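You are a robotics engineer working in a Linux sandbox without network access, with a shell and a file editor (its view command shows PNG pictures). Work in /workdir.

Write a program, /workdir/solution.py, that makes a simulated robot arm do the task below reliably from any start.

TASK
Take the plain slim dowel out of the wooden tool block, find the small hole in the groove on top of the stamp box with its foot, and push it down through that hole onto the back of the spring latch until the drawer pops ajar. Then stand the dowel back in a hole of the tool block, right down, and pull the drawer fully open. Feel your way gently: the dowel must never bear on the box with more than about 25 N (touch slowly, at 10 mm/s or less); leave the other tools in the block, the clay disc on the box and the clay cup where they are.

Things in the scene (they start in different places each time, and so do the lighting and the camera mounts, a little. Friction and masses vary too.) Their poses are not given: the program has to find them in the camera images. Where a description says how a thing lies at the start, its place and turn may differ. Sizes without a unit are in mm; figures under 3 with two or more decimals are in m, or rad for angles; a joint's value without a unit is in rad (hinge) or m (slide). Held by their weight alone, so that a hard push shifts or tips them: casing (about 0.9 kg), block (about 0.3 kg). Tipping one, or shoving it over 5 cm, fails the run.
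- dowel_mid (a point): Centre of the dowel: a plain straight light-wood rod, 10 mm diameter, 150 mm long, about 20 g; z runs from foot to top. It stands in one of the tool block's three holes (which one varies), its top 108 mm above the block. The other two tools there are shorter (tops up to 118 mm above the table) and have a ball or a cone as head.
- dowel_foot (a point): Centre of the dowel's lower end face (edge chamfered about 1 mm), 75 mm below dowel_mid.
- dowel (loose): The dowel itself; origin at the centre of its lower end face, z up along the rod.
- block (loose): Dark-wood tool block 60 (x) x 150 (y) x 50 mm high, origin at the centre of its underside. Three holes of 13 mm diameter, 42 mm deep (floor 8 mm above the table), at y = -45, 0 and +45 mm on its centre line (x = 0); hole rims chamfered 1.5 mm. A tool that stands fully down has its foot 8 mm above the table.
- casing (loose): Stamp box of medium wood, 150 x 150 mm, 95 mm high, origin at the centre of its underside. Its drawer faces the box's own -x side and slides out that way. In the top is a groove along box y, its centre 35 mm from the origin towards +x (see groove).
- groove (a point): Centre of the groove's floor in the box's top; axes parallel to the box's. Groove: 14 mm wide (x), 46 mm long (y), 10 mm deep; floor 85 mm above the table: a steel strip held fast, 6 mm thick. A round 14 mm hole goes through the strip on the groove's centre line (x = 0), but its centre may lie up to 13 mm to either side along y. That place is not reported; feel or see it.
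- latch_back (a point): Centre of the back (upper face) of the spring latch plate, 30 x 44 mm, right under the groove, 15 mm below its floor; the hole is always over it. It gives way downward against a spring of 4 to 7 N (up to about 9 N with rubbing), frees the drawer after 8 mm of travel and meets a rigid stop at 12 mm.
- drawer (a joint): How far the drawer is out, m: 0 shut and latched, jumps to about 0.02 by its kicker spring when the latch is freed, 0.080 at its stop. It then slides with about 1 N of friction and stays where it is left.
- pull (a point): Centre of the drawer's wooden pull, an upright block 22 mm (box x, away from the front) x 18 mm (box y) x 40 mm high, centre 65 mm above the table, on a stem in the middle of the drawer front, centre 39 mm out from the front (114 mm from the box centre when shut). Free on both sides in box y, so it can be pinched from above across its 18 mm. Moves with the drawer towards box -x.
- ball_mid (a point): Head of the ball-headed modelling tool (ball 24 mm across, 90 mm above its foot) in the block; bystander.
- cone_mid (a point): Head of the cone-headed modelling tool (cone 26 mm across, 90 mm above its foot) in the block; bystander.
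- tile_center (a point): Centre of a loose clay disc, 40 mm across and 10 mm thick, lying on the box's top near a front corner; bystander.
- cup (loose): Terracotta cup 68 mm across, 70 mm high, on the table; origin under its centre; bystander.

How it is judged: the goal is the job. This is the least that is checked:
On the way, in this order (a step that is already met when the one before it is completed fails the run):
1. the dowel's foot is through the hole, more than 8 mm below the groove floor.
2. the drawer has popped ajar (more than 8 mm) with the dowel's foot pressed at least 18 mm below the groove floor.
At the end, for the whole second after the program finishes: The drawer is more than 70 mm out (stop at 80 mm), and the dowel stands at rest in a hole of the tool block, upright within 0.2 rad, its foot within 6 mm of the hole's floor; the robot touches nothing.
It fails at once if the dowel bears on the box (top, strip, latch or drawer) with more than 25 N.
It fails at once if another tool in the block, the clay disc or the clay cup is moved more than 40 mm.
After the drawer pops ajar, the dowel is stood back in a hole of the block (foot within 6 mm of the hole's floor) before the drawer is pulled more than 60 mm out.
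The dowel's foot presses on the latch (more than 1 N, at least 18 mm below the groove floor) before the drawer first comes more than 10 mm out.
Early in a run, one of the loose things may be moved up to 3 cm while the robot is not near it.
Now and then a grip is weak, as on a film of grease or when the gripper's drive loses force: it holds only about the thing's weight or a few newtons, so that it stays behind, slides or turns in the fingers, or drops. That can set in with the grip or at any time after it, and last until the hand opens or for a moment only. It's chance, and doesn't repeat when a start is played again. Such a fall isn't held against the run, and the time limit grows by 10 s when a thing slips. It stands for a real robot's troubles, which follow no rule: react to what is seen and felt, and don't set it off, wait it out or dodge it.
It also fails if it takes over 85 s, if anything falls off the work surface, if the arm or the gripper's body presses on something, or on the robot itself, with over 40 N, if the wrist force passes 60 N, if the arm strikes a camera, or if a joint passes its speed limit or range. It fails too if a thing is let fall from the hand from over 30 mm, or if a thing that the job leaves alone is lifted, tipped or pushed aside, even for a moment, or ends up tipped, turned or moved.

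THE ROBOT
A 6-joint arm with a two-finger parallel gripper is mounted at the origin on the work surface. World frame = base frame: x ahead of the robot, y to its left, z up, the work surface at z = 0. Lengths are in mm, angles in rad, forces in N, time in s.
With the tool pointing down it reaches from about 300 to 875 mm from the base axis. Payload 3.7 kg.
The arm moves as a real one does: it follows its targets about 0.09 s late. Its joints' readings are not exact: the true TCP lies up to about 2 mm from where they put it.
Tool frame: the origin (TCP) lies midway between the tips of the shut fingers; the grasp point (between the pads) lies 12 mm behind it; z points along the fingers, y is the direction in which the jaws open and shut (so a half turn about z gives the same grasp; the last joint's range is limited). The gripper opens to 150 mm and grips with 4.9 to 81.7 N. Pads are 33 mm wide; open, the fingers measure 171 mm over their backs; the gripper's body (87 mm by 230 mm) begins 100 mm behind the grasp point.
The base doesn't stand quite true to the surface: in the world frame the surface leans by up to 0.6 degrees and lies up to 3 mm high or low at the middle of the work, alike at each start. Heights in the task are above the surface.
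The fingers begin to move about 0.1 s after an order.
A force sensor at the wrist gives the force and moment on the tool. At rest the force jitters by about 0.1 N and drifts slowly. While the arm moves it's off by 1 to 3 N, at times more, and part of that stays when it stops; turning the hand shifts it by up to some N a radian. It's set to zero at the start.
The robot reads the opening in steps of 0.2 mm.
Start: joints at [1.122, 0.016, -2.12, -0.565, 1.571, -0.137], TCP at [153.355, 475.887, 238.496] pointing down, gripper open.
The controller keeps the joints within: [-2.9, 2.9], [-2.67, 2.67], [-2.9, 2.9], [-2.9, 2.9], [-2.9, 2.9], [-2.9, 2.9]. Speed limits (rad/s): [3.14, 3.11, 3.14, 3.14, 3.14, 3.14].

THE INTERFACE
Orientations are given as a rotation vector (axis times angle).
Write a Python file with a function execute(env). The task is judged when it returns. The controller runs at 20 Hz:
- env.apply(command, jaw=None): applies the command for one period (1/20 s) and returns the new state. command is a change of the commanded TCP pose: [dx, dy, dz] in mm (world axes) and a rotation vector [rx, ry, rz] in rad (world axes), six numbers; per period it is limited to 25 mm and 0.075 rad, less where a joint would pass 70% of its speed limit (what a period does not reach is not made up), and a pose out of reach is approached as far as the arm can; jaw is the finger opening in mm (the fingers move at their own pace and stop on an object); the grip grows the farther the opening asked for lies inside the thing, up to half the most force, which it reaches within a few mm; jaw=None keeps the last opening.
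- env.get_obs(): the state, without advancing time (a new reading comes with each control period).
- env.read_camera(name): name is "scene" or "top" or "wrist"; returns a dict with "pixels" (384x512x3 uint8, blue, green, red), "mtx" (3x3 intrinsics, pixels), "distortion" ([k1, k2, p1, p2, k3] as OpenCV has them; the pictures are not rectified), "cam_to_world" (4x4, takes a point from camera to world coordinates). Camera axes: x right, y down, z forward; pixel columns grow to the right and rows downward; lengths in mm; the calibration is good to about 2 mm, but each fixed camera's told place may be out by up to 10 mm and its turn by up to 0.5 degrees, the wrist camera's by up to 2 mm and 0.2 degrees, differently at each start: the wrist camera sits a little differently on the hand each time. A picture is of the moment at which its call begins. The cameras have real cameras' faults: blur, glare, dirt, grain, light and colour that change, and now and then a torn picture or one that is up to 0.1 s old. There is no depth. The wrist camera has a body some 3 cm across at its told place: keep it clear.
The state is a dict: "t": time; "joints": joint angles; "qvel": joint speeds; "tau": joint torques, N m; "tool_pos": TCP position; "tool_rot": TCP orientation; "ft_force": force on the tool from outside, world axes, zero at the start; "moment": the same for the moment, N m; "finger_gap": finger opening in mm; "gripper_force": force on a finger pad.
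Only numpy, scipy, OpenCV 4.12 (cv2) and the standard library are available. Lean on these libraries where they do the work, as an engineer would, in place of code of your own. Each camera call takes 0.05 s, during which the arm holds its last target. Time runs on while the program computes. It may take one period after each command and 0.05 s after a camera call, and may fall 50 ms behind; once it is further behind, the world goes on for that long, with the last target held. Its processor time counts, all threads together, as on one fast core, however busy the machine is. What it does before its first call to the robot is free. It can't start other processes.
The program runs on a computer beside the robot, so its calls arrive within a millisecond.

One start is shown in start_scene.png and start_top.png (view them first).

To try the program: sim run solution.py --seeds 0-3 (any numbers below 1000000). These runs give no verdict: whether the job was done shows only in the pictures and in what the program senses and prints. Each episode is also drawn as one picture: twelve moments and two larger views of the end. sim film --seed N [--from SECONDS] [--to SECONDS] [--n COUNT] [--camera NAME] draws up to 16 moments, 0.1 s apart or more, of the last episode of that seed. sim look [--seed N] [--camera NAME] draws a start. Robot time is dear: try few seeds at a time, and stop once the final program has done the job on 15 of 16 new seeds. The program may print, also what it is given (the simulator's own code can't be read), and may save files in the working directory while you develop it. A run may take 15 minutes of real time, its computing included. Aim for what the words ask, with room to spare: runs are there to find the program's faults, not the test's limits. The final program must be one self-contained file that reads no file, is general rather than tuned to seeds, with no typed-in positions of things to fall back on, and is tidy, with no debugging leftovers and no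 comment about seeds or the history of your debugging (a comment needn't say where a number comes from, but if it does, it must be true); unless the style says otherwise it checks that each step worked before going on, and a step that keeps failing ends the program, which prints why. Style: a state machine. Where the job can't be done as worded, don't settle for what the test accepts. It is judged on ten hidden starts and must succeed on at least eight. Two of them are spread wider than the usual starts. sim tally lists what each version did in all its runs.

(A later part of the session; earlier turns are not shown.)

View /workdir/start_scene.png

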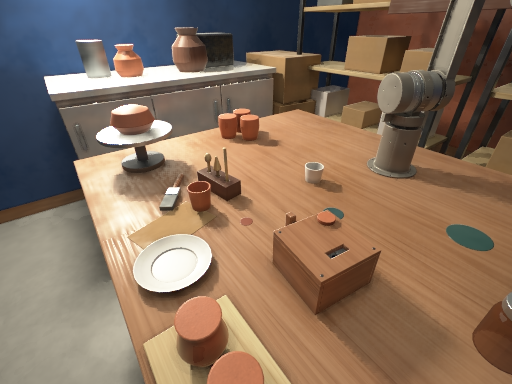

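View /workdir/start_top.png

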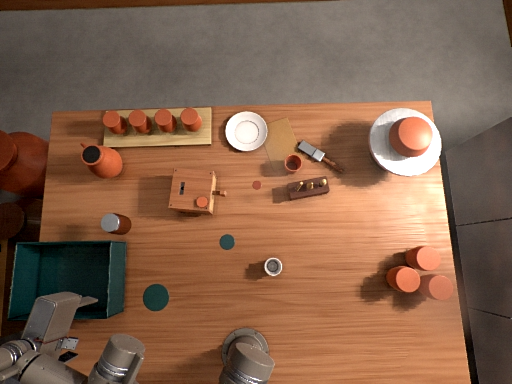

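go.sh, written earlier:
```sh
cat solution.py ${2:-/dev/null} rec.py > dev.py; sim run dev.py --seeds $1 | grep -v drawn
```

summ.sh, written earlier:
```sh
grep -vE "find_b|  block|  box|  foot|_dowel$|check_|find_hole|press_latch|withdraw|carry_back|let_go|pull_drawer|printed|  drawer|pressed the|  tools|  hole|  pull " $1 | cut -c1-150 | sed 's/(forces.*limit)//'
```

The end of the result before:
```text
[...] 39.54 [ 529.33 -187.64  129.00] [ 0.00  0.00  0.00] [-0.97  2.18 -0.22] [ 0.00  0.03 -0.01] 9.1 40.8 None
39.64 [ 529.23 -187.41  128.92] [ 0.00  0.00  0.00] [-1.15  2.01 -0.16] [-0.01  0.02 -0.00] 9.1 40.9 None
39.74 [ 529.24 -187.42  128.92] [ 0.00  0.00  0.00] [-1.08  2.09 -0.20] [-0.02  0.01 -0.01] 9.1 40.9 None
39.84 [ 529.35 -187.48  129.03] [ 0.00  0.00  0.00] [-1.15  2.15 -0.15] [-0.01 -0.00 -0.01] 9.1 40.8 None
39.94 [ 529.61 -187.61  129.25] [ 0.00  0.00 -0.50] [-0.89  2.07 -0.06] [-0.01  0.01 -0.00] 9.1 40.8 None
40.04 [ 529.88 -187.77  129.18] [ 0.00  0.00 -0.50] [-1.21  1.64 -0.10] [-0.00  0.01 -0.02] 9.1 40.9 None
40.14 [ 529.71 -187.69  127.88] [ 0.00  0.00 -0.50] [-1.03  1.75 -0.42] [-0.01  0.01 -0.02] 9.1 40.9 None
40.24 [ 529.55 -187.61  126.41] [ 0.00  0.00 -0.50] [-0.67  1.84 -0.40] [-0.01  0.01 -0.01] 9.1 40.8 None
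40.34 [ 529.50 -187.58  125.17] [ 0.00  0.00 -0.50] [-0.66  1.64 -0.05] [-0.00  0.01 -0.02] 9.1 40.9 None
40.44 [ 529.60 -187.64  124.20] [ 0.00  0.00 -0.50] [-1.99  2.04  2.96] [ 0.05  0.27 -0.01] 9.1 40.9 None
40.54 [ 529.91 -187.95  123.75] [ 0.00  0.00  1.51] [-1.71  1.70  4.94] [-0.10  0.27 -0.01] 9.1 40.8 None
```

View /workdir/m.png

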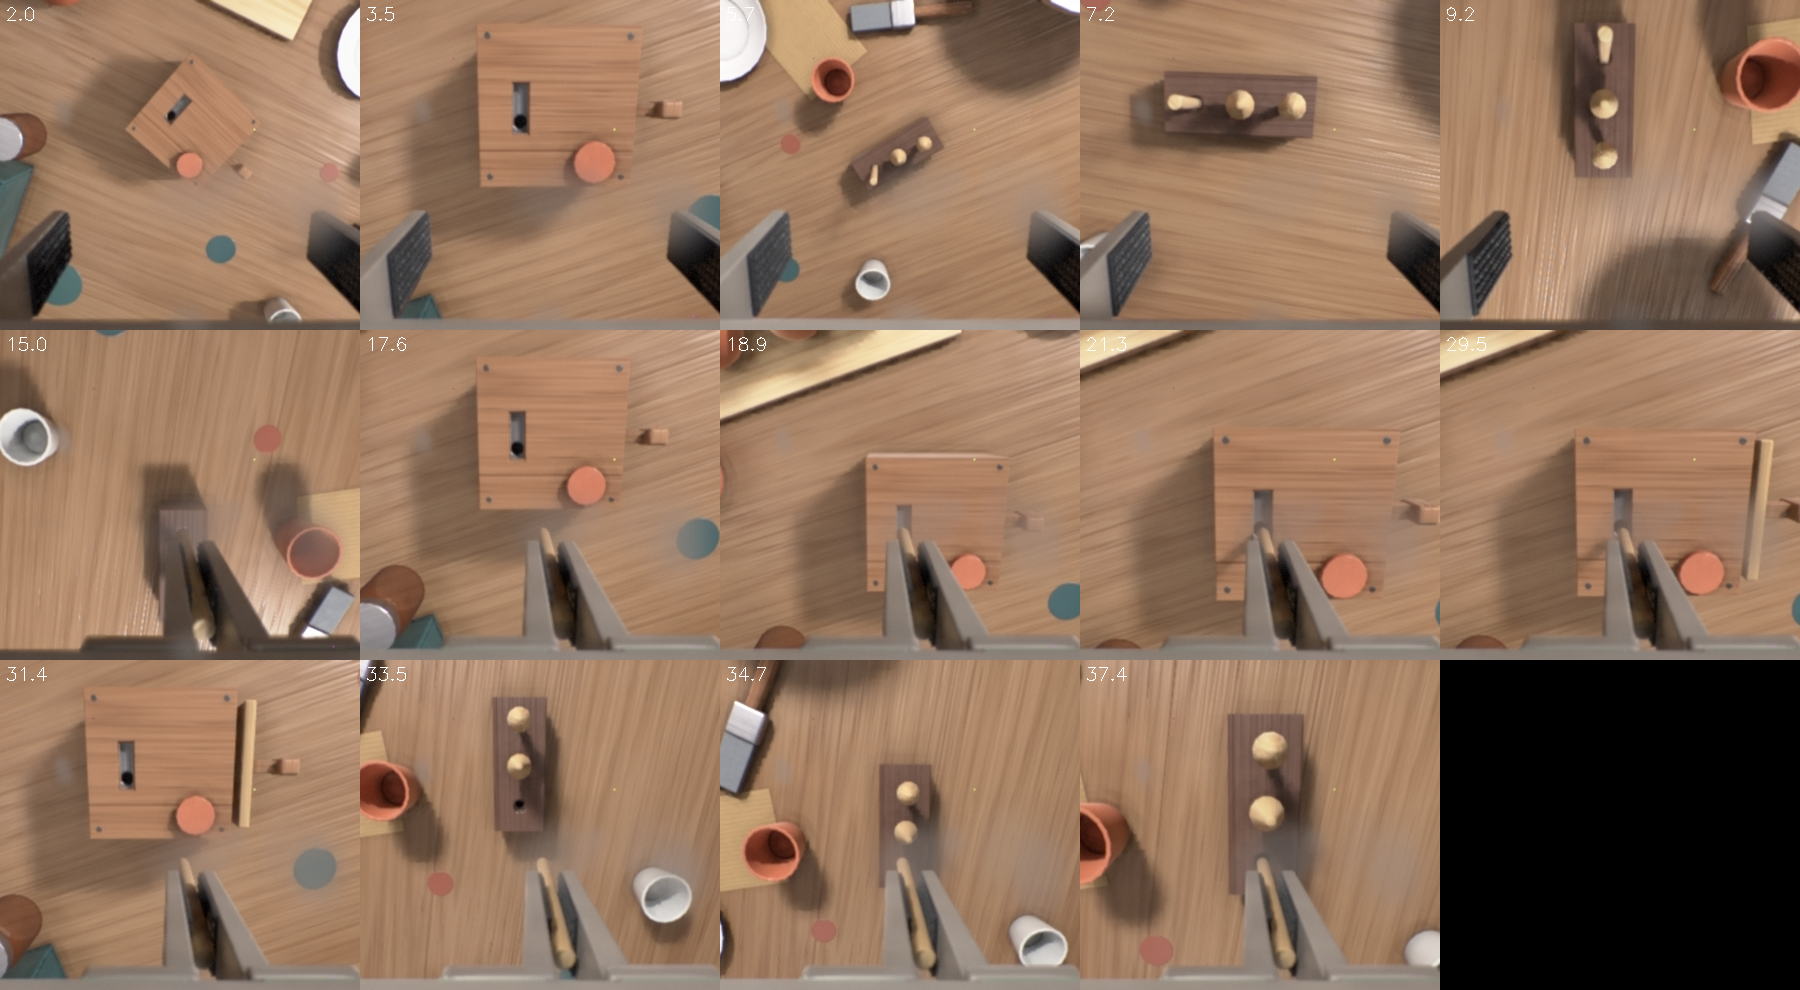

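```bash
cd /workdir; cat > t12.py <<'E'
import pickle,glob,numpy as np
np.set_printoptions(precision=2,suppress=True,linewidth=200)
from scipy.spatial.transform import Rotation as Rot
for n in (39,40,43,45,32):
    log,_=pickle.load(open(glob.glob('data/run_%03d_*'%n)[0],'rb'));print(n)
    g=next(o for o in log if o['gripper_force']>20);print(' grasp',g['tool_pos'],Rot.from_rotvec(g['tool_rot']).apply([1,0,0]))
    for i in range(10,len(log)-1):
        o=log[i]
        if o['t']>33 and o['tool_pos'][1]<-50 and o['finger_gap']<11 and o['cmd'][2]<-.3 and log[i+1]['cmd'][2]>0.3: print('  ',round(o['t'],1),log[i-2]['tool_pos'],o['tool_pos'],o['ft_force']-log[i-8]['ft_force'],(o['moment']-log[i-8]['moment'])/.3,Rot.from_rotvec(o['tool_rot']).apply([1,0,0])[:2])
E
python3 t12.py
```

```text
39
 grasp [ 528.49 -191.41   82.59] [-0.14  0.99  0.  ]
   38.9 [ 530.34 -191.97  124.27] [ 530.61 -192.11  123.63] [-1.36  0.49  4.99] [0.91 1.89 0.03] [ 0.14 -0.99]
   40.5 [ 529.49 -187.58  124.61] [ 529.79 -187.8   123.96] [-1.06 -0.09  4.29] [-0.03  1.03 -0.04] [ 0.14 -0.99]
   42.2 [ 530.78 -195.99  124.93] [ 531.19 -196.2   124.47] [-1.34  0.94  5.51] [ 0.78  1.34 -0.07] [ 0.14 -0.99]
   43.8 [ 534.02 -190.83  125.05] [ 534.33 -191.05  124.48] [-2.02  0.5   5.25] [ 0.74  1.41 -0.1 ] [ 0.14 -0.99]
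   45.5 [ 525.95 -192.76  124.44] [ 526.46 -192.91  124.05] [-1.58  0.75  5.72] [0.49 1.73 0.02] [ 0.14 -0.99]
   47.2 [ 534.87 -185.98  125.3 ] [ 535.08 -186.12  124.56] [-1.52  1.26  5.36] [ 0.76  1.64 -0.04] [ 0.14 -0.99]
   48.9 [ 535.36 -196.24  125.25] [ 535.56 -196.32  124.52] [-1.97  0.13  5.72] [0.73 1.6  0.02] [ 0.14 -0.99]
   50.6 [ 524.62 -186.78  125.18] [ 524.84 -186.88  124.46] [-1.08  0.67  5.17] [ 0.69  1.32 -0.01] [ 0.14 -0.99]
   52.3 [ 526.1  -197.67  125.17] [ 526.36 -197.79  124.5 ] [-1.46  0.67  5.31] [0.66 1.45 0.02] [ 0.14 -0.99]
40
 grasp [ 441.85 -209.25   81.44] [ 0.36 -0.93 -0.  ]
   39.1 [ 444.29 -216.19  124.08] [ 444.54 -216.39  123.35] [-1.66  0.31  6.78] [1.07 1.77 0.05] [ 0.36 -0.93]
   40.8 [ 443.61 -213.52  123.82] [ 443.96 -213.74  123.23] [-1.51  1.09  6.13] [ 1.01  1.46 -0.01] [ 0.36 -0.93]
   42.4 [ 446.1  -220.11  123.89] [ 446.47 -220.37  123.37] [-1.13  1.13  6.5 ] [1.2  1.74 0.01] [ 0.36 -0.93]
   44.0 [ 448.1  -215.37  123.94] [ 448.48 -215.62  123.37] [-1.63  1.02  6.52] [ 1.17  1.66 -0.06] [ 0.36 -0.93]
   45.7 [ 440.92 -218.08  124.2 ] [ 441.06 -218.18  123.38] [-1.72  0.62  6.64] [1.2  1.91 0.01] [ 0.36 -0.93]
   47.4 [ 447.99 -210.53  124.32] [ 448.05 -210.57  123.42] [-0.81  0.66  4.4 ] [0.5  0.96 0.01] [ 0.36 -0.93]
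   49.1 [ 450.9  -219.95  123.88] [ 451.34 -220.15  123.36] [-1.55  0.4   6.31] [1.07 1.83 0.04] [ 0.36 -0.93]
   50.8 [ 438.21 -213.66  124.03] [ 438.44 -213.82  123.32] [-1.05  1.08  5.93] [ 0.93  1.5  -0.03] [ 0.36 -0.93]
   52.5 [ 442.14 -223.72  124.07] [ 442.37 -223.85  123.35] [-1.44  0.95  6.15] [1.14 1.91 0.06] [ 0.36 -0.93]
43
 grasp [ 507.78 -260.     82.56] [ 0.11 -0.99 -0.  ]
   38.7 [ 507.41 -262.76  124.05] [ 507.73 -262.93  123.5 ] [-2.01  1.91  6.48] [1.81 1.96 0.02] [ 0.11 -0.99]
   42.9 [ 507.56 -258.61   82.9 ] [ 507.83 -258.79   82.46] [-0.71  0.82  4.66] [ 0.77  1.05 -0.  ] [ 0.11 -0.99]
45
 grasp [ 556.78 -400.3    80.53] [-0.08  1.    0.  ]
   38.7 [ 557.74 -401.84  122.35] [ 557.95 -401.95  121.69] [-0.6   1.69  4.12] [ 1.26  0.99 -0.04] [ 0.08 -1.  ]
   42.9 [ 557.24 -397.34   80.81] [ 557.48 -397.56   80.43] [-0.22  0.45  3.66] [0.53 0.6  0.05] [ 0.08 -1.  ]
32
 grasp [ 392.26 -270.68   81.26] [0.07 1.   0.  ]
   34.3 [ 394.24 -273.47  140.84] [ 394.5  -273.73  140.25] [-1.87  1.21  6.11] [1.27 1.9  0.01] [0.07 1.  ]
   35.9 [ 393.58 -269.19  141.82] [ 393.7  -269.31  140.94] [-1.05  0.59  3.9 ] [0.66 0.89 0.02] [0.07 1.  ]
   37.6 [ 393.48 -276.93  141.68] [ 393.69 -277.12  140.97] [-1.16  0.51  4.83] [ 0.88  0.88 -0.03] [0.07 1.  ]
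   39.3 [ 397.57 -272.95  141.62] [ 397.85 -273.21  141.03] [-0.93  0.95  5.48] [ 0.83  0.99 -0.02] [0.07 1.  ]
   43.6 [ 389.6  -272.73   99.76] [ 389.68 -272.72   99.04] [-0.69  0.48  3.41] [0.46 0.69 0.06] [0.07 1.  ]
```

```bash
cd /workdir; python3 - <<'E'
s=open('solution.py').read()
def rep(a,b):
    global s
    assert s.count(a)==1,(a,s.count(a)); s=s.replace(a,b)
def between(a,b,new):
    global s
    i=s.index(a);j=s.index(b,i);s=s[:i]+new+s[j:]
rep("def __init__(self, shots, obs, correction=(0, 0, 0)):","def __init__(self, shots, obs, shift, tilt):")
rep('''        self.eye, self.axes = to_world[:3, 3] + self.hand @ correction, to_world[:3, :3]
''','''        self.eye = to_world[:3, 3] + self.hand @ shift
        self.axes = Rot.from_rotvec(self.hand @ tilt).as_matrix() @ to_world[:3, :3]
''')
rep("        self.correction = np.zeros(3)  # and what must be added to that\n","        self.shift, self.tilt = np.zeros(3), np.zeros(3)  # corrections to its told pose, in the tool frame\n")
rep("self.mount + self.correction","self.mount + self.shift")
rep("self.obs, self.correction)","self.obs, self.shift, self.tilt)")
rep('''    def look(self):
''','''    def correct_camera(self, error, distance):
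        """Things at that distance were seen `error` (tool x, y) off; put it down mostly to the camera's aim."""
        error = np.r_[error, 0]
        self.shift = self.shift - 0.25 * error
        self.tilt = self.tilt - 0.75 * np.cross([0, 0, 1], error) / distance

    def look(self):
''')
rep("arm.correction[:2] -= error","arm.correct_camera(error, view2.eye[2] - BLOCK_TOP)")
rep('''    def look_down_on(self, point, z, yaw, jaw=None):
        """A view with the camera straight above a point, where errors in height do not matter."""
        yaw = self.easy_yaw(yaw, point)
''','''    def look_down_on(self, point, z, yaw, jaw=None):
        """A view with the camera straight above a point, where errors in height do not matter."""
''')
rep("view = self.arm.look_down_on(over, z, yaw)","view = self.arm.look_down_on(over, z, self.arm.easy_yaw(yaw, over))")
rep('''    def view_block(self, guess, across, z):
        """Measure the block from straight above, the jaws across or along it. Returns (view, pose), or None."""
        for _ in range(3):
            view = self.arm.look_down_on(guess, z, guess[3] + across * np.pi / 2)
''','''    def view_block(self, guess, turn, z):
        """Measure the block from straight above, the hand turned by `turn` against it. Returns (view, pose), or None."""
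        yaw = self.arm.easy_yaw(guess[3] + turn, guess) if turn == 0 or self.block_yaw is None else self.block_yaw
        for _ in range(3):
            yaw = nearest(guess[3] + turn, yaw)
            view = self.arm.look_down_on(guess, z, yaw)
''')
s=s.replace("self.view_block(self.block, True, z)","self.view_block(self.block, np.pi / 2, z)").replace("first[1], True,","first[1], np.pi / 2,").replace("guess, False, LOOK_Z","guess, 0, LOOK_Z").replace("self.block, False, LOOK_Z","self.block, 0, LOOK_Z")
rep("                    return self.grasp_dowel\n","                    self.block_yaw = arm.yaw\n                    return self.grasp_dowel\n")
rep("        yaw = arm.easy_yaw(self.block[3] + np.pi / 2, self.block)\n","        yaw = nearest(self.block[3] + np.pi / 2, self.block_yaw)\n")
rep("        self.drawer = 0.0\n","        self.block_yaw = None  # the hand's heading at the block, kept the same so that its errors cancel\n        self.socket = None  # the middle of the dowel's hole at the block's top\n        self.drawer = 0.0\n")
rep('''        arm.tare()
        if arm.slide((0, 0, 1), 25, 50''','''        arm.tare()
        taken_at = arm.pos
        if arm.slide((0, 0, 1), 25, 50''')
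rep('''        if (moved or arm.obs''','''        self.socket = np.r_[(taken_at + grip.offset(arm.turn))[:2], self.block[2] + BLOCK_TOP]
        if (moved or arm.obs''')
between("    def carry_back(self)","        if self.foot_has_moved():\n            self.say(\"the dowel has moved in the fingers\")\n        return self.stand_dowel",'''    def carry_back(self):
        """Where the foot came out is the best guide to the hole, unless the block is seen to have moved."""
        view = self.view_known_block(CARRY_Z)
        x, y = 0.75 * find_socket(view, self.block, self.socket_y)
        seen = place(self.block, x, self.socket_y + y, BLOCK_TOP)
        moved = np.linalg.norm((seen - self.socket)[:2]) > 4
        print("  seen-taken", self.arm.turn.inv().apply(seen - self.socket))  #DBG
        self.socket = seen if moved else 0.3 * seen + 0.7 * self.socket
        self.line_up_foot(self.socket)
''')
rep("self.aim(place(self.block, 0, self.socket_y, BLOCK_TOP + 8), self.block[2] + BLOCK_TOP)","self.aim(self.socket + [0, 0, 6], self.socket[2])")
between("        arm, grip, table = self.arm, self.grip, self.block[2]\n        lowest = table + BLOCK_TOP + 4","        else:\n            raise GiveUp(\"the dowel finds",'''        arm, grip, table = self.arm, self.grip, self.socket[2] - BLOCK_TOP
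        lowest = table + BLOCK_TOP + 4
        spots = [np.zeros(3)] + [radius * heading(start + k * np.pi / 3)
                                 for radius, start in ((2.8, 0), (4.9, np.pi / 6), (5.8, 0)) for k in range(6)]
        clearance = 6
        for spot in spots:
            self.hover(self.socket + spot + [0, 0, clearance])
            arm.tare()
            if not arm.feel_down(table + BLOCK_TOP - 7 + grip.shortest, 4.0, 10):
                break
            arm.halt()
            self.say("the foot is on the rim")
            grip.touched(arm.pos[2] - self.socket[2])
            clearance = 3
            arm.move_to_height(arm.pos[2] + clearance, settle=0)
''')
rep('''        socket = place(self.block, 0, self.socket_y, 0)
        arm.move_to_height(arm.goal[2] + 60, settle=0)''','''        self.socket = place(self.block, 0, self.socket_y, BLOCK_TOP)
        arm.move_to_height(arm.goal[2] + 60, settle=0)''')
rep("socket + [0, 0, 135 + RESCUE_LENGTH], nearest(bearing(socket)","self.socket + [0, 0, 85 + RESCUE_LENGTH], nearest(bearing(self.socket)")
rep("SURVEY_Z - 40, bearing(over), jaw=10","SURVEY_Z - 40, bearing(over), jaw=10")
rep("LOOK_Z - 30, guess[3] + np.pi / 2, jaw=28","LOOK_Z - 30, arm.easy_yaw(guess[3] + np.pi / 2, guess), jaw=28")
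rep("self.length + 7\n","self.length + 7 + 0.3 * (self.length - self.shortest)\n")
rep('''        for _ in range(2):
            self.hover(point)
            if not self.foot_has_moved():
                break
''','''        if not grip.in_sight or grip.shortest < grip.length:
            self.hover(point)
            self.foot_has_moved()
''')
rep('''"""Bring the foot down to a point over a hole, and check it there against the hole's dark.''','''"""Bring the foot down to a point over a hole; if its place in the hand is in doubt, look again there.''')
rep('''    def foot_has_moved(self):
        grip = self.grip
        foot = find_foot(self.arm.look(), grip.length, np.array([grip.x, grip.y]), False)
        grip.in_sight = foot is not None
        return grip.in_sight and grip.seen_at(foot[0])
''','''    def see_foot(self, sideways=False):
        grip = self.grip
        foot = find_foot(self.arm.look(), grip.length, np.array([grip.x, grip.y]), sideways)
        grip.in_sight = foot is not None
        return foot

    def check_foot(self):
        foot = self.see_foot()
        if foot is not None and self.grip.seen_at(foot[0]):
            self.say("the dowel has moved in the fingers")
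''')
s=s.replace('''        if self.foot_has_moved():
            self.say("the dowel has moved in the fingers")
''','''        self.check_foot()
''').replace("            self.foot_has_moved()\n","            self.check_foot()\n")
rep('''        foot = find_foot(arm.look(), grip.length, np.zeros(2), True)
        grip.in_sight = foot is not None
''','''        foot = self.see_foot(sideways=True)
''')
between("        for _ in range(3):\n            length, x = grip","        raise GiveUp(\"the dowel will not",'''        for _ in range(3):
            arm.slide((0, 0, 1), table + BOX_TOP + 14 + grip.length - arm.goal[2], 45)
            arm.wait(0.3)
            foot = self.see_foot()
            stayed = foot is not None and foot[0] > grip.x + 3
            if stayed and firm:
                grip.x, stayed = foot[0], False  # its length has just been felt, so it has turned
            if not stayed and self.has_dowel():
                return self.check_drawer
            self.say("the dowel slips in the fingers")
            firm = arm.feel_down(table + LATCH - 2 + grip.length, speed=10)
            arm.halt()
            if not firm:
                arm.regrip()
            grip.touched(arm.pos[2] - table - LATCH)
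''')
open('solution.py','w').write(s)
E
sed -i 's/w\[i\]\[.obs.\])/w[i]["obs"],np.zeros(3),np.zeros(3))/' t6.py
bash go.sh 100-105 > o.txt; bash summ.sh o.txt | grep -v "  cam\|saved\|locate"; grep -h "  foot" o.txt | tr -s ' ' | paste - - - -
```

```text
seed 100: ran (64.7 s, 0.2 s of it while the program computed)
  peaks : {'wrist_N': 12.11, 'joint_speed': 0.65}
      contact 70.76622285388042 12.270593474860505 [-2.43 -0.91 12.24]
     30.9 s  the drawer is 24 mm out
      socket [ 1.75 -1.  ] 0.64721304
      seen-taken [-0.77  1.22  0.84]
      floor 7.644503573515067 [-1.79  0.22  6.62]
      pulled 80.21707199354248 -0.6913290312447833 [1.29 0.29 0.18]
     63.3 s  the drawer is 80 mm out
     63.3 s  done
seed 101: ran (51.83 s, 0.23 s of it while the program computed)
  peaks : {'wrist_N': 12.31, 'joint_speed': 0.5}
      contact 69.29470922878039 12.267794415631386 [-1.39 -0.23 12.09]
     30.7 s  the drawer is 24 mm out
      socket [ 0.   -0.75] 0.70157737
      seen-taken [ 1.49 -0.65  0.95]
      floor 9.155278703441653 [-1.34  0.26  7.05]
      pulled 80.23991389367683 -1.1502816966191474 [0.17 1.16 1.58]
     50.4 s  the drawer is 80 mm out
     50.4 s  done
seed 102: ran (52.94 s, 0.19 s of it while the program computed)
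  peaks : {'wrist_N': 12.68, 'joint_speed': 0.62}
      contact 70.49708255775037 12.277926854632966 [-2.49 -0.61 12.52]
     30.5 s  the drawer is 22 mm out
      socket [-0.75  0.75] 0.45987925
      seen-taken [0.04 0.04 0.36]
      floor 7.751668171957178 [-1.74  0.65  6.68]
      pulled 79.86851849939876 -3.242977491788979 [1.24 3.09 0.3 ]
     51.5 s  the drawer is 79 mm out
     51.5 s  done
seed 103: ran (58.49 s, 0.19 s of it while the program computed)
  peaks : {'wrist_N': 13.34, 'joint_speed': 0.63}
     12.7 s  the grip has gone weak
      contact 69.69775786435162 12.30682345987367 [-2.63 -1.39 12.41]
     36.3 s  the drawer is 24 mm out
      socket [-1.    1.25] 0.67686313
      seen-taken [-0.57  0.82  0.6 ]
      floor 8.66775458120324 [-1.9   1.43  7.18]
      pulled 80.31482215671619 -1.6608686145048634 [ 1.3   1.36 -0.8 ]
     57.1 s  the drawer is 80 mm out
     57.1 s  done
seed 104: ran (51.58 s, 0.23 s of it while the program computed)
  peaks : {'wrist_N': 13.61, 'joint_speed': 0.49}
      contact 70.77541306842133 12.319011718440663 [-2.36 -1.64 13.27]
     30.5 s  the drawer is 24 mm out
      socket [0.25 0.25] 0.60872346
      seen-taken [ 0.5  -0.36  0.84]
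      floor 7.65004409769044 [-1.68  0.95  6.37]
      pulled 80.29882155786447 -1.0627718712370022 [ 1.41  0.71 -0.38]
     50.2 s  the drawer is 80 mm out
     50.2 s  done
seed 105: ran (52.23 s, 0.18 s of it while the program computed)
  peaks : {'wrist_N': 12.26, 'joint_speed': 0.6}
      contact 69.69451727699959 12.289578795004019 [-1.82 -0.37 12.38]
     30.5 s  the drawer is 23 mm out
      socket [ 0.  -1.5] 0.74783736
      seen-taken [-1.    0.34  0.71]
      floor 8.479868557877168 [-0.91  0.35  4.9 ]
      pulled 80.2590447150657 -1.2158591121900295 [0.5  1.21 1.67]
     50.8 s  the drawer is 80 mm out
     50.8 s  done
6 run
 foot [ 1.5 -2. ] 0.37737802	 foot [0. 0.] 0.45387077	 foot [0.25 0. ] 0.5968943	 foot [-0.75 0. ] 0.36630785
 foot [-0.75 0. ] 0.48901054	 foot [-0.5 0.25] 0.8884357	 foot [-0.5 0.12] 0.47839108	 foot [0.25 0.12] 0.73237973
 foot [0. 0.12] 0.8864447	 foot [ 0.25 -1. ] 0.41836953	 foot [ 0.75 -0.5 ] 0.49596423	 foot [ 0.5 -0.5] 0.65305936
 foot [ 0.25 -0.5 ] 0.40265092	 foot [ 0. -0.75] 0.6254459	 foot [ 0.75 -0.38] 0.6052212	 foot [ 1. -0.38] 0.7190001
 foot [ 1.75 -0.38] 0.5724469	 foot [ 0.25 -0.25] 0.83251905	 foot [ 0.25 -0.12] 0.61804146	 foot [ 0. -0.12] 0.74067426
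 foot [ 0.25 -0.12] 0.83461744	 foot [-0.5 -0.25] 0.51630914	 foot [ 0.75 -0.12] 0.59078616	 foot [ 0.5 -0.12] 0.6878508
 foot [-0.25 -0.12] 0.4954547
```

```bash
cd /workdir; python3 - <<'E'
s=open('solution.py').read()
def rep(a,b):
    global s
    assert s.count(a)==1,(a,s.count(a)); s=s.replace(a,b)
def between(a,b,new):
    global s
    i=s.index(a);j=s.index(b,i);s=s[:i]+new+s[j:]
between("    def view_block(self","            found = guess_blocks",'''    def view_block(self, guess, yaw, z):
        """Measure the block from straight above. Returns (view, pose), or None."""
        for _ in range(3):
            view = self.arm.look_down_on(guess, z, yaw)
''')
rep("            guess = found[0] + [4, 4, 0, 0]\n","            guess, yaw = found[0] + [4, 4, 0, 0], yaw + found[0][3] - guess[3]\n")
rep("self.view_block(self.block, np.pi / 2, z)","self.view_block(self.block, nearest(self.block[3] + np.pi / 2, self.block_yaw), z)")
rep("self.view_block(guess, 0, LOOK_Z)","self.view_block(guess, arm.easy_yaw(guess[3], guess), LOOK_Z)")
rep("self.view_block(first[1], np.pi / 2, LOOK_Z)","self.view_block(first[1], arm.easy_yaw(first[1][3] + np.pi / 2, guess), LOOK_Z)")
rep("self.view_block(self.block, 0, LOOK_Z)","self.view_block(self.block, self.arm.easy_yaw(self.block[3], self.block), LOOK_Z)")
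rep("def aim(self, point, surface):","def aim(self, point, surface, blind_speed):")
rep("35 if grip.in_sight else 10","35 if grip.in_sight else blind_speed")
rep("and slowly, if the foot","at `blind_speed`, if the foot")
rep("self.box[2] + LATCH)","self.box[2] + LATCH, 10)")
rep("self.socket + [0, 0, 6], self.socket[2])","self.socket + [0, 0, 6], self.socket[2], 25)")
rep('''        self.aim(place(self.box, GROOVE_X, self.hole_y, BOX_TOP + 6), self.box[2] + LATCH, 10)
        for dx, dy in ((0, 0), (0, 3), (0, -3), (2, 0), (-2, 0), (0, 6), (0, -6)):''','''        self.aim(place(self.box, GROOVE_X, self.hole_y, BOX_TOP + 6), self.box[2] + LATCH, 10)
        for dx, dy in ((0, 0), (0, 3), (0, -3), (2.5, 0), (-2.5, 0), (0, 6), (0, -6)):''')
rep('''            if outcome != "missed the hole":
                break
''','''            if outcome != MISSED:
                return self.withdraw
''')
rep('''        return self.withdraw if outcome != "missed the hole" else self.check_drawer
''','''        return self.check_drawer
''')
rep('return "missed the hole"','return MISSED')
rep('return "pressed the latch"','return PRESSED')
rep('return "could not press the latch"','return SLIPPED')
rep("ROW_LIMIT = 312","""PRESSED, MISSED, SLIPPED = "pressed the latch", "missed the hole", "the grip is too weak to press the latch"
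ROW_LIMIT = 312""")
rep('''            start = arm.pos
''','''            start = arm.pos  #DBG
''')
rep('''"""Rest the dowel on the box, its top end sticking out in front, and grip it again with the hand at 45 degrees."""''','''"""Rest the dowel on the box, its top sticking out in front, and grip it again with the hand at 45 degrees."""''')
rep('''"""Swing the hand over to 45 degrees the other way, which puts the dowel upright, and lower it into the block."""''','''"""Swing the hand to 45 degrees the other way, which puts the dowel upright, and lower it into the block."""''')
rep('''        if arm.feel_down(spot[2] + 7, 8.0, 80) or not arm.feel_down(spot[2] - 10, 3.0, 10) or arm.pos[2] > spot[2] + 6:
''','''        blocked = arm.feel_down(spot[2] + 7, 8.0, 80)
        if blocked or not arm.feel_down(spot[2] - 10, 3.0, 10) or arm.pos[2] > spot[2] + 6:
''')
rep('''    score = saturate(view.fall(level(box, 80), grid(-out, [0]), edges, 0.3 * view.light - view.red, 1.5) / 0.06).mean(1)
''','''    fall = view.fall(level(box, DRAWER_TOP), grid(-out, [0]), edges, 0.3 * view.light - view.red, 1.5)
    score = saturate(fall / 0.06).mean(1)
''')
rep("GROOVE_X, SCREW, PULL_X, DRAWER_STOP = 35.0, 65.2, -114.0, 80.0","GROOVE_X, PULL_X, DRAWER_STOP = 35.0, -114.0, 80.0\nSCREW, DRAWER_TOP = 65.2, 80.0  # x and y of the corner screws, height of the drawer's front; both from pictures")
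open('solution.py','w').write(s)
E
cp solution.py dbg_solution.py; sed -i '/#DBG/d' solution.py; awk 'length>120{print FILENAME": "FNR}' solution.py; python3 -m pyflakes solution.py 2>&1 | head; sed -n '/^# -* the arm/,$p' solution.py
```

```text
# ---------------------------------------------------------------- the arm

class GiveUp(Exception):
    """The job cannot go on; the message says why."""


class Dropped(Exception):
    """The dowel has left the fingers."""


class Arm:
    """Smooth moves, guarded moves and pictures. `goal` and `turn` are the pose last ordered."""

    def __init__(self, env):
        self.env, self.obs = env, env.get_obs()
        self.holding = False
        self.take_bearings()
        camera = np.asarray(env.read_camera("wrist")["cam_to_world"])[:3, 3]
        self.mount = self.turn.inv().apply(camera - self.pos)  # the camera's told place on the hand
        self.shift, self.tilt = np.zeros(3), np.zeros(3)  # corrections to its told pose, in the tool frame
        self.zero = self.force

    pos = property(lambda self: np.array(self.obs["tool_pos"], float))
    force = property(lambda self: np.array(self.obs["ft_force"], float))
    load = property(lambda self: self.force - self.zero)
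    eye = property(lambda self: self.mount + self.shift)
    lean = property(lambda self: np.arcsin(self.turn.apply([1, 0, 0])[2]))

    @property
    def yaw(self):
        """The hand's heading, counted as the last joint turns: within half a turn of the arm's bearing."""
        ahead = bearing(self.goal)
        return ahead + bearing(rot2(-ahead) @ self.turn.apply([1, 0, 0])[:2])

    def easy_yaw(self, yaw, at):
        """Of a heading and its opposite, the one that suits the last joint at a place and needs little turning."""
        return nearest(yaw, bearing(at) + np.clip(self.yaw - bearing(at), -0.8, 0.8))

    def take_bearings(self):
        """At rest and touching nothing: count further moves from the measured pose."""
        self.goal, self.turn = self.pos, Rot.from_rotvec(self.obs["tool_rot"])

    def step(self, shift=(0, 0, 0), spin=(0, 0, 0), jaw=None):
        self.obs = self.env.apply(np.r_[shift, spin].astype(float), jaw)
        self.goal, self.turn = self.goal + shift, Rot.from_rotvec(spin) * self.turn
        if self.holding and self.obs["finger_gap"] < 5:
            self.holding = False
            raise Dropped

    def wait(self, seconds, jaw=None):
        for _ in range(round(seconds / DT)):
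            self.step(jaw=jaw)

    def move(self, to, yaw=None, lean=0.0, speed=450.0, jaw=None, settle=0.2):
        """Move along a straight line, starting and stopping softly; more softly with the dowel in hand.

        Without a yaw the hand keeps its turn.
        """
        start, angles = self.goal, np.array([self.yaw, self.lean])
        shift = np.asarray(to, float) - start
        swing = np.zeros(2) if yaw is None else [yaw, lean] - angles
        length, acceleration = np.linalg.norm(shift), 800 if self.holding else 1500
        seconds = max(1.5 * length / speed, 1.5 * np.linalg.norm(swing) / 1.4, np.sqrt(6 * length / acceleration), DT)
        s = np.linspace(0, 1, int(np.ceil(seconds / DT)) + 1)[1:]
        for share in s * s * (3 - 2 * s):
            spin = hand_turn(*angles + share * swing) * self.turn.inv()
            self.step(start + share * shift - self.goal, spin.as_rotvec(), jaw)
        self.wait(settle)

    def move_to_height(self, z, **how):
        self.move(np.r_[self.goal[:2], z], **how)

    def tare(self):
        readings = []
        for _ in range(4):
            self.step()
            readings.append(self.force)
        self.zero = np.mean(readings, 0)

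    def slide(self, direction, distance, speed, until=lambda: False):
        """Go steadily along a direction, giving way a little to side loads. True if `until` stopped it."""
        direction, given = np.asarray(direction, float), np.zeros(3)
        steps = int(np.ceil(max(distance, 0) / (speed * DT)))
        for _ in range(steps):
            side = self.load - direction * (self.load @ direction)
            size = np.linalg.norm(side) + 1e-9
            give = np.clip(given + side / size * np.clip(0.05 * (size - 1.0), 0, 0.2), -3, 3) - given
            given += give
            self.step(direction * distance / steps + give)
            if until():
                return True
        return False

    def feel_down(self, z, force=TOUCH_FORCE, speed=TOUCH_SPEED):
        """Lower the fingertips to z. True if something pushed back with `force` first."""
        return self.slide((0, 0, -1), self.goal[2] - z, speed, lambda: self.load[2] > force)

    def halt(self):
        """Take back what the orders have run ahead of the arm."""
        self.step((0, 0, max(self.pos[2] - self.goal[2], 0)))

    def set_jaw(self, opening):
        """Order an opening and wait until the fingers have stopped."""
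        self.wait(0.2, opening)
        for _ in range(30):
            gap = self.obs["finger_gap"]
            self.step()
            if abs(self.obs["finger_gap"] - gap) < 0.5:
                break

    def regrip(self):
        """Let go just long enough to take a fresh grip."""
        self.wait(0.15, self.obs["finger_gap"] + 6)
        self.set_jaw(0)

    def correct_camera(self, error, distance):
        """Things at that distance were seen `error` (tool x, y) off; put it down mostly to the camera's aim."""
        error = np.r_[error, 0]
        self.shift = self.shift - 0.25 * error
        self.tilt = self.tilt - 0.75 * np.cross([0, 0, 1], error) / distance

    def look(self):
        self.take_bearings()
        return View([self.env.read_camera("wrist") for _ in range(2)], self.obs, self.shift, self.tilt)

    def look_down_on(self, point, z, yaw, jaw=None):
        """A view with the camera straight above a point, where errors in height do not matter."""
        spot = point[:2] - hand_turn(yaw).apply(self.eye)[:2]
        radius = np.linalg.norm(spot)
        self.move(np.r_[spot * np.clip(radius, *REACH) / radius, z], yaw, jaw=jaw, settle=0.3)
        return self.look()


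class Grip:
    """Where the dowel's foot is in the hand: `length` beyond the fingertips and at (x, y) across them.

    The camera gives only the line of sight to the foot. If that moves, the dowel may have slid or
    turned, so its length is known only to lie between `shortest` and `length` until a touch tells.
    """

    def __init__(self, eye, length):
        self.eye, self.length, self.shortest, self.x, self.y = eye, length, length, 0.0, 0.0
        self.in_sight = False  # whether the last look found the foot

    def offset(self, turn):
        return turn.apply([self.x, self.y, self.length])

    def seen_at(self, x):
        """Take in a sighting. True if the dowel has moved in the fingers."""
        if abs(x - self.x) < 2.4:
            return False
        slid = (self.length - self.eye[2]) * (self.eye[0] - self.x) / (self.eye[0] - x) + self.eye[2]
        self.x, self.shortest = x, min(self.shortest, max(slid, self.length - 15))
        if slid > self.length:
            self.along_sight(min(slid, DOWEL))
        return True

    def along_sight(self, length):
        self.x = self.eye[0] + (self.x - self.eye[0]) * (length - self.eye[2]) / (self.length - self.eye[2])
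        self.length = length

    def may_be(self, length):
        return self.shortest - 5 < length < self.length + 7 + 0.3 * (self.length - self.shortest)

    def touched(self, length):
        if self.shortest < self.length:
            self.along_sight(length)
        self.length = self.shortest = length


class SlantedGrip:
    """The dowel hanging upright from a leaning hand, its foot `length` below the fingertips and `aside` of them."""

    def __init__(self, length, aside):
        self.length, self.shortest, self.aside = length, length, aside

    def offset(self, turn):
        return self.aside - [0, 0, self.length]

    def touched(self, length):
        self.length = self.shortest = length


# ---------------------------------------------------------------- the job

class Job:
    """The state machine. Each state is a method that checks its own result and returns the next state."""

    MAX_VISITS = 4

    def __init__(self, env):
        self.arm = Arm(env)
        self.box = self.block = self.grip = None
        self.hole_y = self.socket_y = None  # the hole in the groove, and the dowel's hole in the block
        self.block_yaw = None  # the hand's heading at the block, kept the same so that its errors cancel
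        self.socket = None  # the middle of the dowel's hole at the block's top
        self.drawer = 0.0
        self.last_held = self.lying = None  # where the dowel was let go, and its pose if it fell
        self.foot_side = 1  # +1 if a fallen dowel was picked up with its foot towards the hand's +x
        self.put_back = 0  # how often it was stood back for a better grip

    def run(self):
        state, visits = self.locate_box, {}
        while state:
            name = state.__name__
            visits[name] = visits.get(name, 0) + 1
            if visits[name] > self.MAX_VISITS:
                raise GiveUp(f"the step '{name}' was needed more than {self.MAX_VISITS} times")
            self.say(name)
            try:
                state = state()
            except Dropped:
                self.say("the dowel has left the fingers")
                self.last_held = self.arm.pos
                state = self.after_drop

    def say(self, text):
        print(f"{self.arm.obs['t']:5.1f} s  {text}")

    def has_dowel(self):
        return 7 < self.arm.obs["finger_gap"] < 12 and self.arm.obs["gripper_force"] > FIRM_GRIP

    # Looking

    def survey(self, guess, first_side):
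        """Yield the guesses from views that together cover the arm's reach."""
        for side in (first_side, -first_side):
            for radius, angle in SURVEY:
                spot = radius * heading(side * angle)[:2]
                self.arm.move(np.r_[spot, SURVEY_Z], side * angle, settle=0.3)
                yield from guess(self.arm.look(), spot, 310)[:2]

    def view_box(self, over, yaw, z):
        """Measure the box from above a point on it, the hand along the groove. Returns the view, or None."""
        for _ in range(3):
            view = self.arm.look_down_on(over, z, self.arm.easy_yaw(yaw, over))
            box = find_box(view, over, 90)
            if box is not None:
                self.box = box
                return view
            over, z = over + [-20, 20, 0], z + 15
        return None

    def view_known_box(self, x, z):
        view = self.view_box(place(self.box, x, 0, 0), self.box[3] + np.pi / 2, z)
        if view is None:
            raise GiveUp("the box is no longer to be seen")
        return view

    def view_block(self, guess, yaw, z):
        """Measure the block from straight above. Returns (view, pose), or None."""
        for _ in range(3):
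            view = self.arm.look_down_on(guess, z, yaw)
            found = guess_blocks(view, guess, 75)
            if not found:
                return None
            found[0][3] = nearest(found[0][3], guess[3])
            block = fit_block(view, found[0])
            if block is not None and np.linalg.norm((block - guess)[:2]) < 15 and abs(block[3] - guess[3]) < 0.2:
                return view, block
            guess, yaw = found[0] + [4, 4, 0, 0], yaw + found[0][3] - guess[3]
        return None

    def view_known_block(self, z):
        seen = self.view_block(self.block, nearest(self.block[3] + np.pi / 2, self.block_yaw), z)
        if seen is None:
            raise GiveUp("the block is no longer to be seen")
        view, self.block = seen
        return view

    def view_drawer(self, z):
        """Measure the drawer, from a second place too if it looks shut."""
        self.drawer = (find_drawer(self.view_known_box(0, z), self.box)
                       or find_drawer(self.view_known_box(-30, z), self.box))
        self.say(f"the drawer is {self.drawer:.0f} mm out" if self.drawer else "the drawer looks shut")

    def line_up_foot(self, backdrop):
        """At carrying height, put the foot between the camera and a dark spot."""
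        eye = self.arm.turn.apply(self.arm.eye)
        sight = self.grip.offset(self.arm.turn) - eye
        self.arm.move(backdrop - sight * (backdrop[2] - CARRY_Z - eye[2]) / sight[2] - eye, settle=0.3)

    def see_foot(self, sideways=False):
        grip = self.grip
        foot = find_foot(self.arm.look(), grip.length, np.array([grip.x, grip.y]), sideways)
        grip.in_sight = foot is not None
        return foot

    def check_foot(self):
        foot = self.see_foot()
        if foot is not None and self.grip.seen_at(foot[0]):
            self.say("the dowel has moved in the fingers")

    def hover(self, point):
        """Bring the foot to a point."""
        self.arm.move(point - self.grip.offset(self.arm.turn), speed=100, settle=0.2)
        self.arm.take_bearings()

    def aim(self, point, surface, blind_speed):
        """Bring the foot down to a point over a hole; if its place in the hand is in doubt, look again there.

        The dowel may stick out farther than is known, so the last of the way is felt; all of it,
        at `blind_speed`, if the foot was not seen. What it could meet lies at height `surface` or above.
        """
        arm, grip = self.arm, self.grip
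        goal = point - grip.offset(arm.turn)
        arm.move(np.r_[goal[:2], arm.goal[2]], settle=0)
        if grip.in_sight:
            arm.move_to_height(min(arm.goal[2], goal[2] + 30), settle=0)
        arm.zero = arm.force
        if arm.feel_down(goal[2], 4.5, 35 if grip.in_sight else blind_speed):
            arm.halt()
            self.say("the dowel sticks out farther than it seemed")
            grip.length = arm.pos[2] - surface
            arm.move_to_height(point[2] + grip.length)
        if not grip.in_sight or grip.shortest < grip.length:
            self.hover(point)
            self.check_foot()

    # States

    def locate_box(self):
        for groove in self.survey(guess_boxes, np.copysign(1, self.arm.pos[1])):
            if self.view_box(groove[:3], groove[3] + np.pi / 2, LOOK_Z + 30):
                return self.locate_block
        raise GiveUp("no stamp box is to be seen")

    def locate_block(self):
        """Two views a quarter turn apart tell the dowel from the other tools, and where the camera really sits."""
        arm = self.arm
        for guess in self.survey(guess_blocks, np.copysign(1, -self.box[1])):
            for _ in range(2):
                first = self.view_block(guess, arm.easy_yaw(guess[3], guess), LOOK_Z)
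                second = first and self.view_block(first[1], arm.easy_yaw(first[1][3] + np.pi / 2, guess), LOOK_Z)
                if not second:
                    break
                (view1, block1), (view2, guess) = first, second
                error = np.linalg.solve((view1.hand - view2.hand)[:2, :2], (block1 - guess)[:2])
                self.socket_y = standing_dowel((tool_scores(*first) + tool_scores(*second)) / 2)
                if self.socket_y is not None and np.linalg.norm(error) < 6:
                    arm.correct_camera(error, view2.eye[2] - BLOCK_TOP)
                    self.block = guess - np.r_[view2.hand[:2, :2] @ error, (guess[2] - block1[2]) / 2, 0]
                    self.block_yaw = arm.yaw
                    return self.grasp_dowel
        raise GiveUp("no block with the dowel in it is to be seen")

    def grasp_dowel(self):
        """Take the dowel at its middle, the fingers on either side of the row of tools."""
        arm = self.arm
        yaw = nearest(self.block[3] + np.pi / 2, self.block_yaw)
        arm.move(place(self.block, 0, self.socket_y, 185), yaw, jaw=34, settle=0)
        arm.set_jaw(34)
        arm.take_bearings()
        arm.move(place(self.block, 0, self.socket_y, GRASP_Z), speed=150)
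        arm.set_jaw(0)
        arm.wait(0.1)
        if not self.has_dowel():
            self.say("no firm grip")
            return self.let_go
        arm.holding = True
        self.grip = Grip(arm.eye, arm.pos[2] - self.block[2] - HOLE_FLOOR)
        return self.lift_dowel

    def lift_dowel(self):
        """Draw the dowel out and see how it sits in the hand. If it slips, it goes back for a better grip."""
        arm, grip = self.arm, self.grip
        arm.tare()
        taken_at = arm.pos
        if arm.slide((0, 0, 1), 25, 50, lambda: arm.obs["gripper_force"] < FIRM_GRIP):
            self.say("the grip has gone weak")
            arm.feel_down(self.block[2] + GRASP_Z, 5.0, 30)
            return self.let_go
        arm.slide((0, 0, 1), 25, 70)
        arm.move_to_height(CARRY_Z - 20, settle=0)
        self.line_up_foot(place(self.block, 0, self.socket_y, BLOCK_TOP))
        foot = self.see_foot(sideways=True)
        moved = grip.in_sight and abs(foot[0]) > 4 and grip.seen_at(foot[0])
        if grip.in_sight and not moved:
            grip.x, grip.y = foot[0], foot[1] / 2  # midway between where it is seen and the jaws' middle
        self.socket = np.r_[(taken_at + grip.offset(arm.turn))[:2], self.block[2] + BLOCK_TOP]
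        if (moved or arm.obs["gripper_force"] < FIRM_GRIP) and self.put_back < 2:
            self.put_back += 1
            self.say("the dowel slips in the fingers")
            return self.stand_dowel
        return self.locate_hole

    def locate_hole(self):
        view = self.view_known_box(GROOVE_X, CARRY_Z)
        self.hole_y = find_hole(view, self.box)
        self.line_up_foot(place(self.box, GROOVE_X, 0, GROOVE_FLOOR + 5) - 10 * heading(self.arm.yaw))
        self.check_foot()
        return self.press_latch

    def press_latch(self):
        """Try the foot where the hole was seen, then round that place, until something gives way."""
        self.aim(place(self.box, GROOVE_X, self.hole_y, BOX_TOP + 6), self.box[2] + LATCH, 10)
        for dx, dy in ((0, 0), (0, 3), (0, -3), (2.5, 0), (-2.5, 0), (0, 6), (0, -6)):
            self.hover(place(self.box, GROOVE_X + dx, self.hole_y + dy, BOX_TOP + 6))
            self.arm.tare()
            outcome = self.push()
            self.say(outcome)
            if outcome != MISSED:
                return self.withdraw
            self.arm.move_to_height(self.box[2] + BOX_TOP + 6 + self.grip.length, speed=60, settle=0)
        return self.check_drawer

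    def push(self):
        """Lower the foot until it is stopped. The latch gives 12 mm before that; the box gives nothing."""
        arm, grip, table = self.arm, self.grip, self.box[2]
        lowest = table + BOX_TOP + 5
        for _ in range(3):
            if arm.feel_down(max(table + LATCH - 5 + grip.shortest, lowest)):
                first = arm.pos[2]
                stopped = arm.feel_down(max(first - 16, lowest), STOP_FORCE, 0.8 * TOUCH_SPEED)
                arm.halt()
                if stopped and first - arm.pos[2] > 7:
                    grip.touched(arm.pos[2] - table - LATCH_STOP)
                    return PRESSED
                if stopped:
                    lengths = [first - table - z for z in (GROOVE_FLOOR, BOX_TOP)]
                    grip.touched(next((n for n in lengths if grip.may_be(n)), grip.length))
                    return MISSED
                arm.slide((0, 0, 1), 12, 15, lambda: arm.load[2] < 1.5)
                arm.wait(0.15)
            self.say("the dowel slides in the fingers")
            arm.regrip()
            grip.length = arm.pos[2] - table - LATCH
            grip.shortest = grip.length - (LATCH - LATCH_STOP) - 3
            if arm.pos[2] < lowest + 13:
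                break
        return SLIPPED

    def withdraw(self):
        """Draw the foot out of the box. If the dowel stays behind, go back down and grip it afresh."""
        arm, grip, table = self.arm, self.grip, self.box[2]
        firm = False
        for _ in range(3):
            arm.slide((0, 0, 1), table + BOX_TOP + 14 + grip.length - arm.goal[2], 45)
            arm.wait(0.3)
            foot = self.see_foot()
            stayed = foot is not None and foot[0] > grip.x + 3
            if stayed and firm:
                grip.x, stayed = foot[0], False  # its length has just been felt, so it has turned
            if not stayed and self.has_dowel():
                return self.check_drawer
            self.say("the dowel slips in the fingers")
            firm = arm.feel_down(table + LATCH - 2 + grip.length, speed=10)
            arm.halt()
            if not firm:
                arm.regrip()
            grip.touched(arm.pos[2] - table - LATCH)
        raise GiveUp("the dowel will not come out of the box")

    def check_drawer(self):
        """If the drawer is still shut, press again; after a fresh grip if the dowel has slid far into the hand."""
        self.arm.move_to_height(CARRY_Z - 20, settle=0)
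        self.view_drawer(CARRY_Z)
        return self.carry_back if self.drawer or self.grip.length < 60 else self.locate_hole

    def carry_back(self):
        """Where the foot came out is the best guide to the hole, unless the block is seen to have moved."""
        view = self.view_known_block(CARRY_Z)
        x, y = 0.75 * find_socket(view, self.block, self.socket_y)
        seen = place(self.block, x, self.socket_y + y, BLOCK_TOP)
        moved = np.linalg.norm((seen - self.socket)[:2]) > 4
        self.socket = seen if moved else 0.3 * seen + 0.7 * self.socket
        self.line_up_foot(self.socket)
        self.check_foot()
        return self.stand_dowel

    def stand_dowel(self):
        self.aim(self.socket + [0, 0, 6], self.socket[2], 25)
        self.lower_into_block()
        return self.let_go

    def lower_into_block(self):
        """Lower the dowel to its hole's floor, feeling round the rim if the foot lands on that."""
        arm, grip, table = self.arm, self.grip, self.socket[2] - BLOCK_TOP
        lowest = table + BLOCK_TOP + 4
        spots = [np.zeros(3)] + [radius * heading(start + k * np.pi / 3)
                                 for radius, start in ((2.8, 0), (4.9, np.pi / 6), (5.8, 0)) for k in range(6)]
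        clearance = 6
        for spot in spots:
            self.hover(self.socket + spot + [0, 0, clearance])
            arm.tare()
            if not arm.feel_down(table + BLOCK_TOP - 7 + grip.shortest, 4.0, 10):
                break
            arm.halt()
            self.say("the foot is on the rim")
            grip.touched(arm.pos[2] - self.socket[2])
            clearance = 3
            arm.move_to_height(arm.pos[2] + clearance, settle=0)
        else:
            raise GiveUp("the dowel finds no way into the block")
        if not arm.feel_down(max(table + HOLE_FLOOR + 7 + grip.length, lowest), 8.0, 30):
            arm.feel_down(max(table + HOLE_FLOOR - 5 + grip.shortest, lowest), 3.0)
        arm.halt()

    def let_go(self):
        self.arm.holding, self.last_held = False, self.arm.pos
        self.arm.set_jaw(34)
        self.arm.move_to_height(LOOK_Z, speed=250, settle=0)
        return self.check_dowel

    def check_dowel(self):
        socket = standing_dowel(tool_scores(self.view_known_block(LOOK_Z), self.block))
        if socket is None:
            seen = self.view_block(self.block, self.arm.easy_yaw(self.block[3], self.block), LOOK_Z)
            socket = seen and standing_dowel(tool_scores(*seen))
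        if socket is None:
            return self.seek_dowel
        self.socket_y = socket
        return self.pull_drawer if self.drawer else self.grasp_dowel

    def pull_drawer(self):
        """Pinch the pull, draw it most of the way, and creep on to the stop."""
        arm = self.arm
        out = -heading(self.box[3])
        pull = place(self.box, PULL_X - self.drawer, 0, PULL_Z)
        arm.move(np.r_[pull[:2], LOOK_Z - 10], arm.easy_yaw(self.box[3], pull), jaw=40)
        arm.take_bearings()
        arm.move(pull, speed=200)
        arm.tare()
        arm.set_jaw(0)
        if 14 < arm.obs["finger_gap"] < 22:
            if not arm.slide(out, DRAWER_STOP - 6 - self.drawer, 45, lambda: arm.load @ out < -7):
                arm.slide(out, min(7, DRAWER_STOP + 1 - self.drawer), TOUCH_SPEED, lambda: arm.load @ out < -3)
            arm.step(out * ((arm.pos - arm.goal) @ out))
        arm.set_jaw(40)
        arm.move_to_height(LOOK_Z, settle=0)
        return self.check_open

    def check_open(self):
        self.view_drawer(LOOK_Z + 30)
        if not self.drawer:
            raise GiveUp("the drawer's front is not to be seen")
        return None if self.drawer > DRAWER_STOP - 4 else self.pull_drawer

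    # States that bring a fallen dowel back to the block

    def after_drop(self):
        self.arm.move_to_height(max(self.arm.goal[2], LOOK_Z), jaw=34, settle=0.4)
        socket = place(self.block, 0, self.socket_y, 0)
        return self.check_dowel if np.linalg.norm((self.last_held - socket)[:2]) < 20 else self.seek_dowel

    def seek_dowel(self):
        arm = self.arm
        outward, left = heading(bearing(self.last_held)), heading(bearing(self.last_held) + np.pi / 2)
        for shift in (20 * outward, -130 * outward + 80 * left, 150 * outward, -100 * outward - 150 * left):
            over = self.last_held + shift
            view = arm.look_down_on(over, SURVEY_Z - 40, bearing(over), jaw=10)
            guess = find_lying(view, view.tcp, 300, self.box)
            if guess is not None:
                view = arm.look_down_on(guess, LOOK_Z - 30, arm.easy_yaw(guess[3] + np.pi / 2, guess), jaw=28)
                self.lying = find_lying(view, guess, 70, self.box)
                if self.lying is not None:
                    return self.pick_up_dowel
        raise GiveUp("the fallen dowel is nowhere to be seen")

    def pick_up_dowel(self):
        """Take the lying dowel near its top. It fell foot first, so the foot is the end nearer to where it left."""
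        arm = self.arm
        footward = heading(self.lying[3] + np.pi / 2)
        footward *= np.copysign(1, footward @ (self.last_held - self.lying[:3]))
        spot = self.lying[:3] + footward * (DOWEL / 2 - RESCUE_LENGTH)
        if not REACH[0] - 20 < np.linalg.norm(spot[:2]) < REACH[1] + 60:
            raise GiveUp("the fallen dowel is out of reach")
        yaw = arm.easy_yaw(bearing(footward), spot)
        self.foot_side = np.sign(heading(yaw) @ footward)
        arm.move(np.r_[spot[:2], 135], yaw, settle=0.1)
        arm.tare()
        blocked = arm.feel_down(spot[2] + 7, 8.0, 80)
        if blocked or not arm.feel_down(spot[2] - 10, 3.0, 10) or arm.pos[2] > spot[2] + 6:
            arm.move_to_height(LOOK_Z)
            raise GiveUp("the fingers cannot get down to the fallen dowel")
        arm.move_to_height(arm.pos[2] + 1, settle=0)
        arm.set_jaw(0)
        if not self.has_dowel():
            arm.set_jaw(28)
            arm.move_to_height(LOOK_Z)
            return self.seek_dowel
        arm.holding = True
        arm.move_to_height(165, settle=0)
        return self.shift_grip

    def shift_grip(self):
        """Rest the dowel on the box, its top sticking out in front, and grip it again with the hand at 45 degrees."""
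        arm, side = self.arm, self.foot_side
        spot = place(self.box, -86, 0, BOX_TOP)
        yaw = bearing(spot) + bearing(rot2(-bearing(spot)) @ (side * heading(self.box[3]))[:2])
        arm.move(np.r_[spot[:2], 165], yaw, settle=0)
        arm.take_bearings()
        arm.move(spot + [0, 0, 5], speed=200)
        arm.tare()
        if not arm.feel_down(spot[2] - 6, 1.5):
            self.say("the dowel did not meet the box")
        arm.halt()
        arm.holding, self.last_held = False, spot + RESCUE_LENGTH * heading(self.box[3])
        arm.set_jaw(16)
        arm.move(arm.goal + [0, 0, 1], yaw, side * np.pi / 4)
        arm.set_jaw(0)
        if not self.has_dowel():
            arm.set_jaw(28)
            arm.move_to_height(LOOK_Z)
            return self.seek_dowel
        arm.holding = True
        return self.stand_fallen_dowel

    def stand_fallen_dowel(self):
        """Swing the hand to 45 degrees the other way, which puts the dowel upright, and lower it into the block."""
        arm = self.arm
        self.socket = place(self.block, 0, self.socket_y, BLOCK_TOP)
        arm.move_to_height(arm.goal[2] + 60, settle=0)
        arm.move(arm.goal + [0, 0, 100], arm.yaw, -arm.lean / 3, settle=0)
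        arm.move(self.socket + [0, 0, 85 + RESCUE_LENGTH], nearest(bearing(self.socket) + np.pi / 2, arm.yaw),
                 -self.foot_side * np.pi / 4)
        arm.take_bearings()
        self.grip = SlantedGrip(RESCUE_LENGTH, 3.3 * self.foot_side * heading(arm.yaw))
        self.lower_into_block()
        return self.let_go


def execute(env):
    job = Job(env)
    try:
        job.run()
        job.say("done")
    except GiveUp as reason:
        job.say(f"giving up: {reason}")
```

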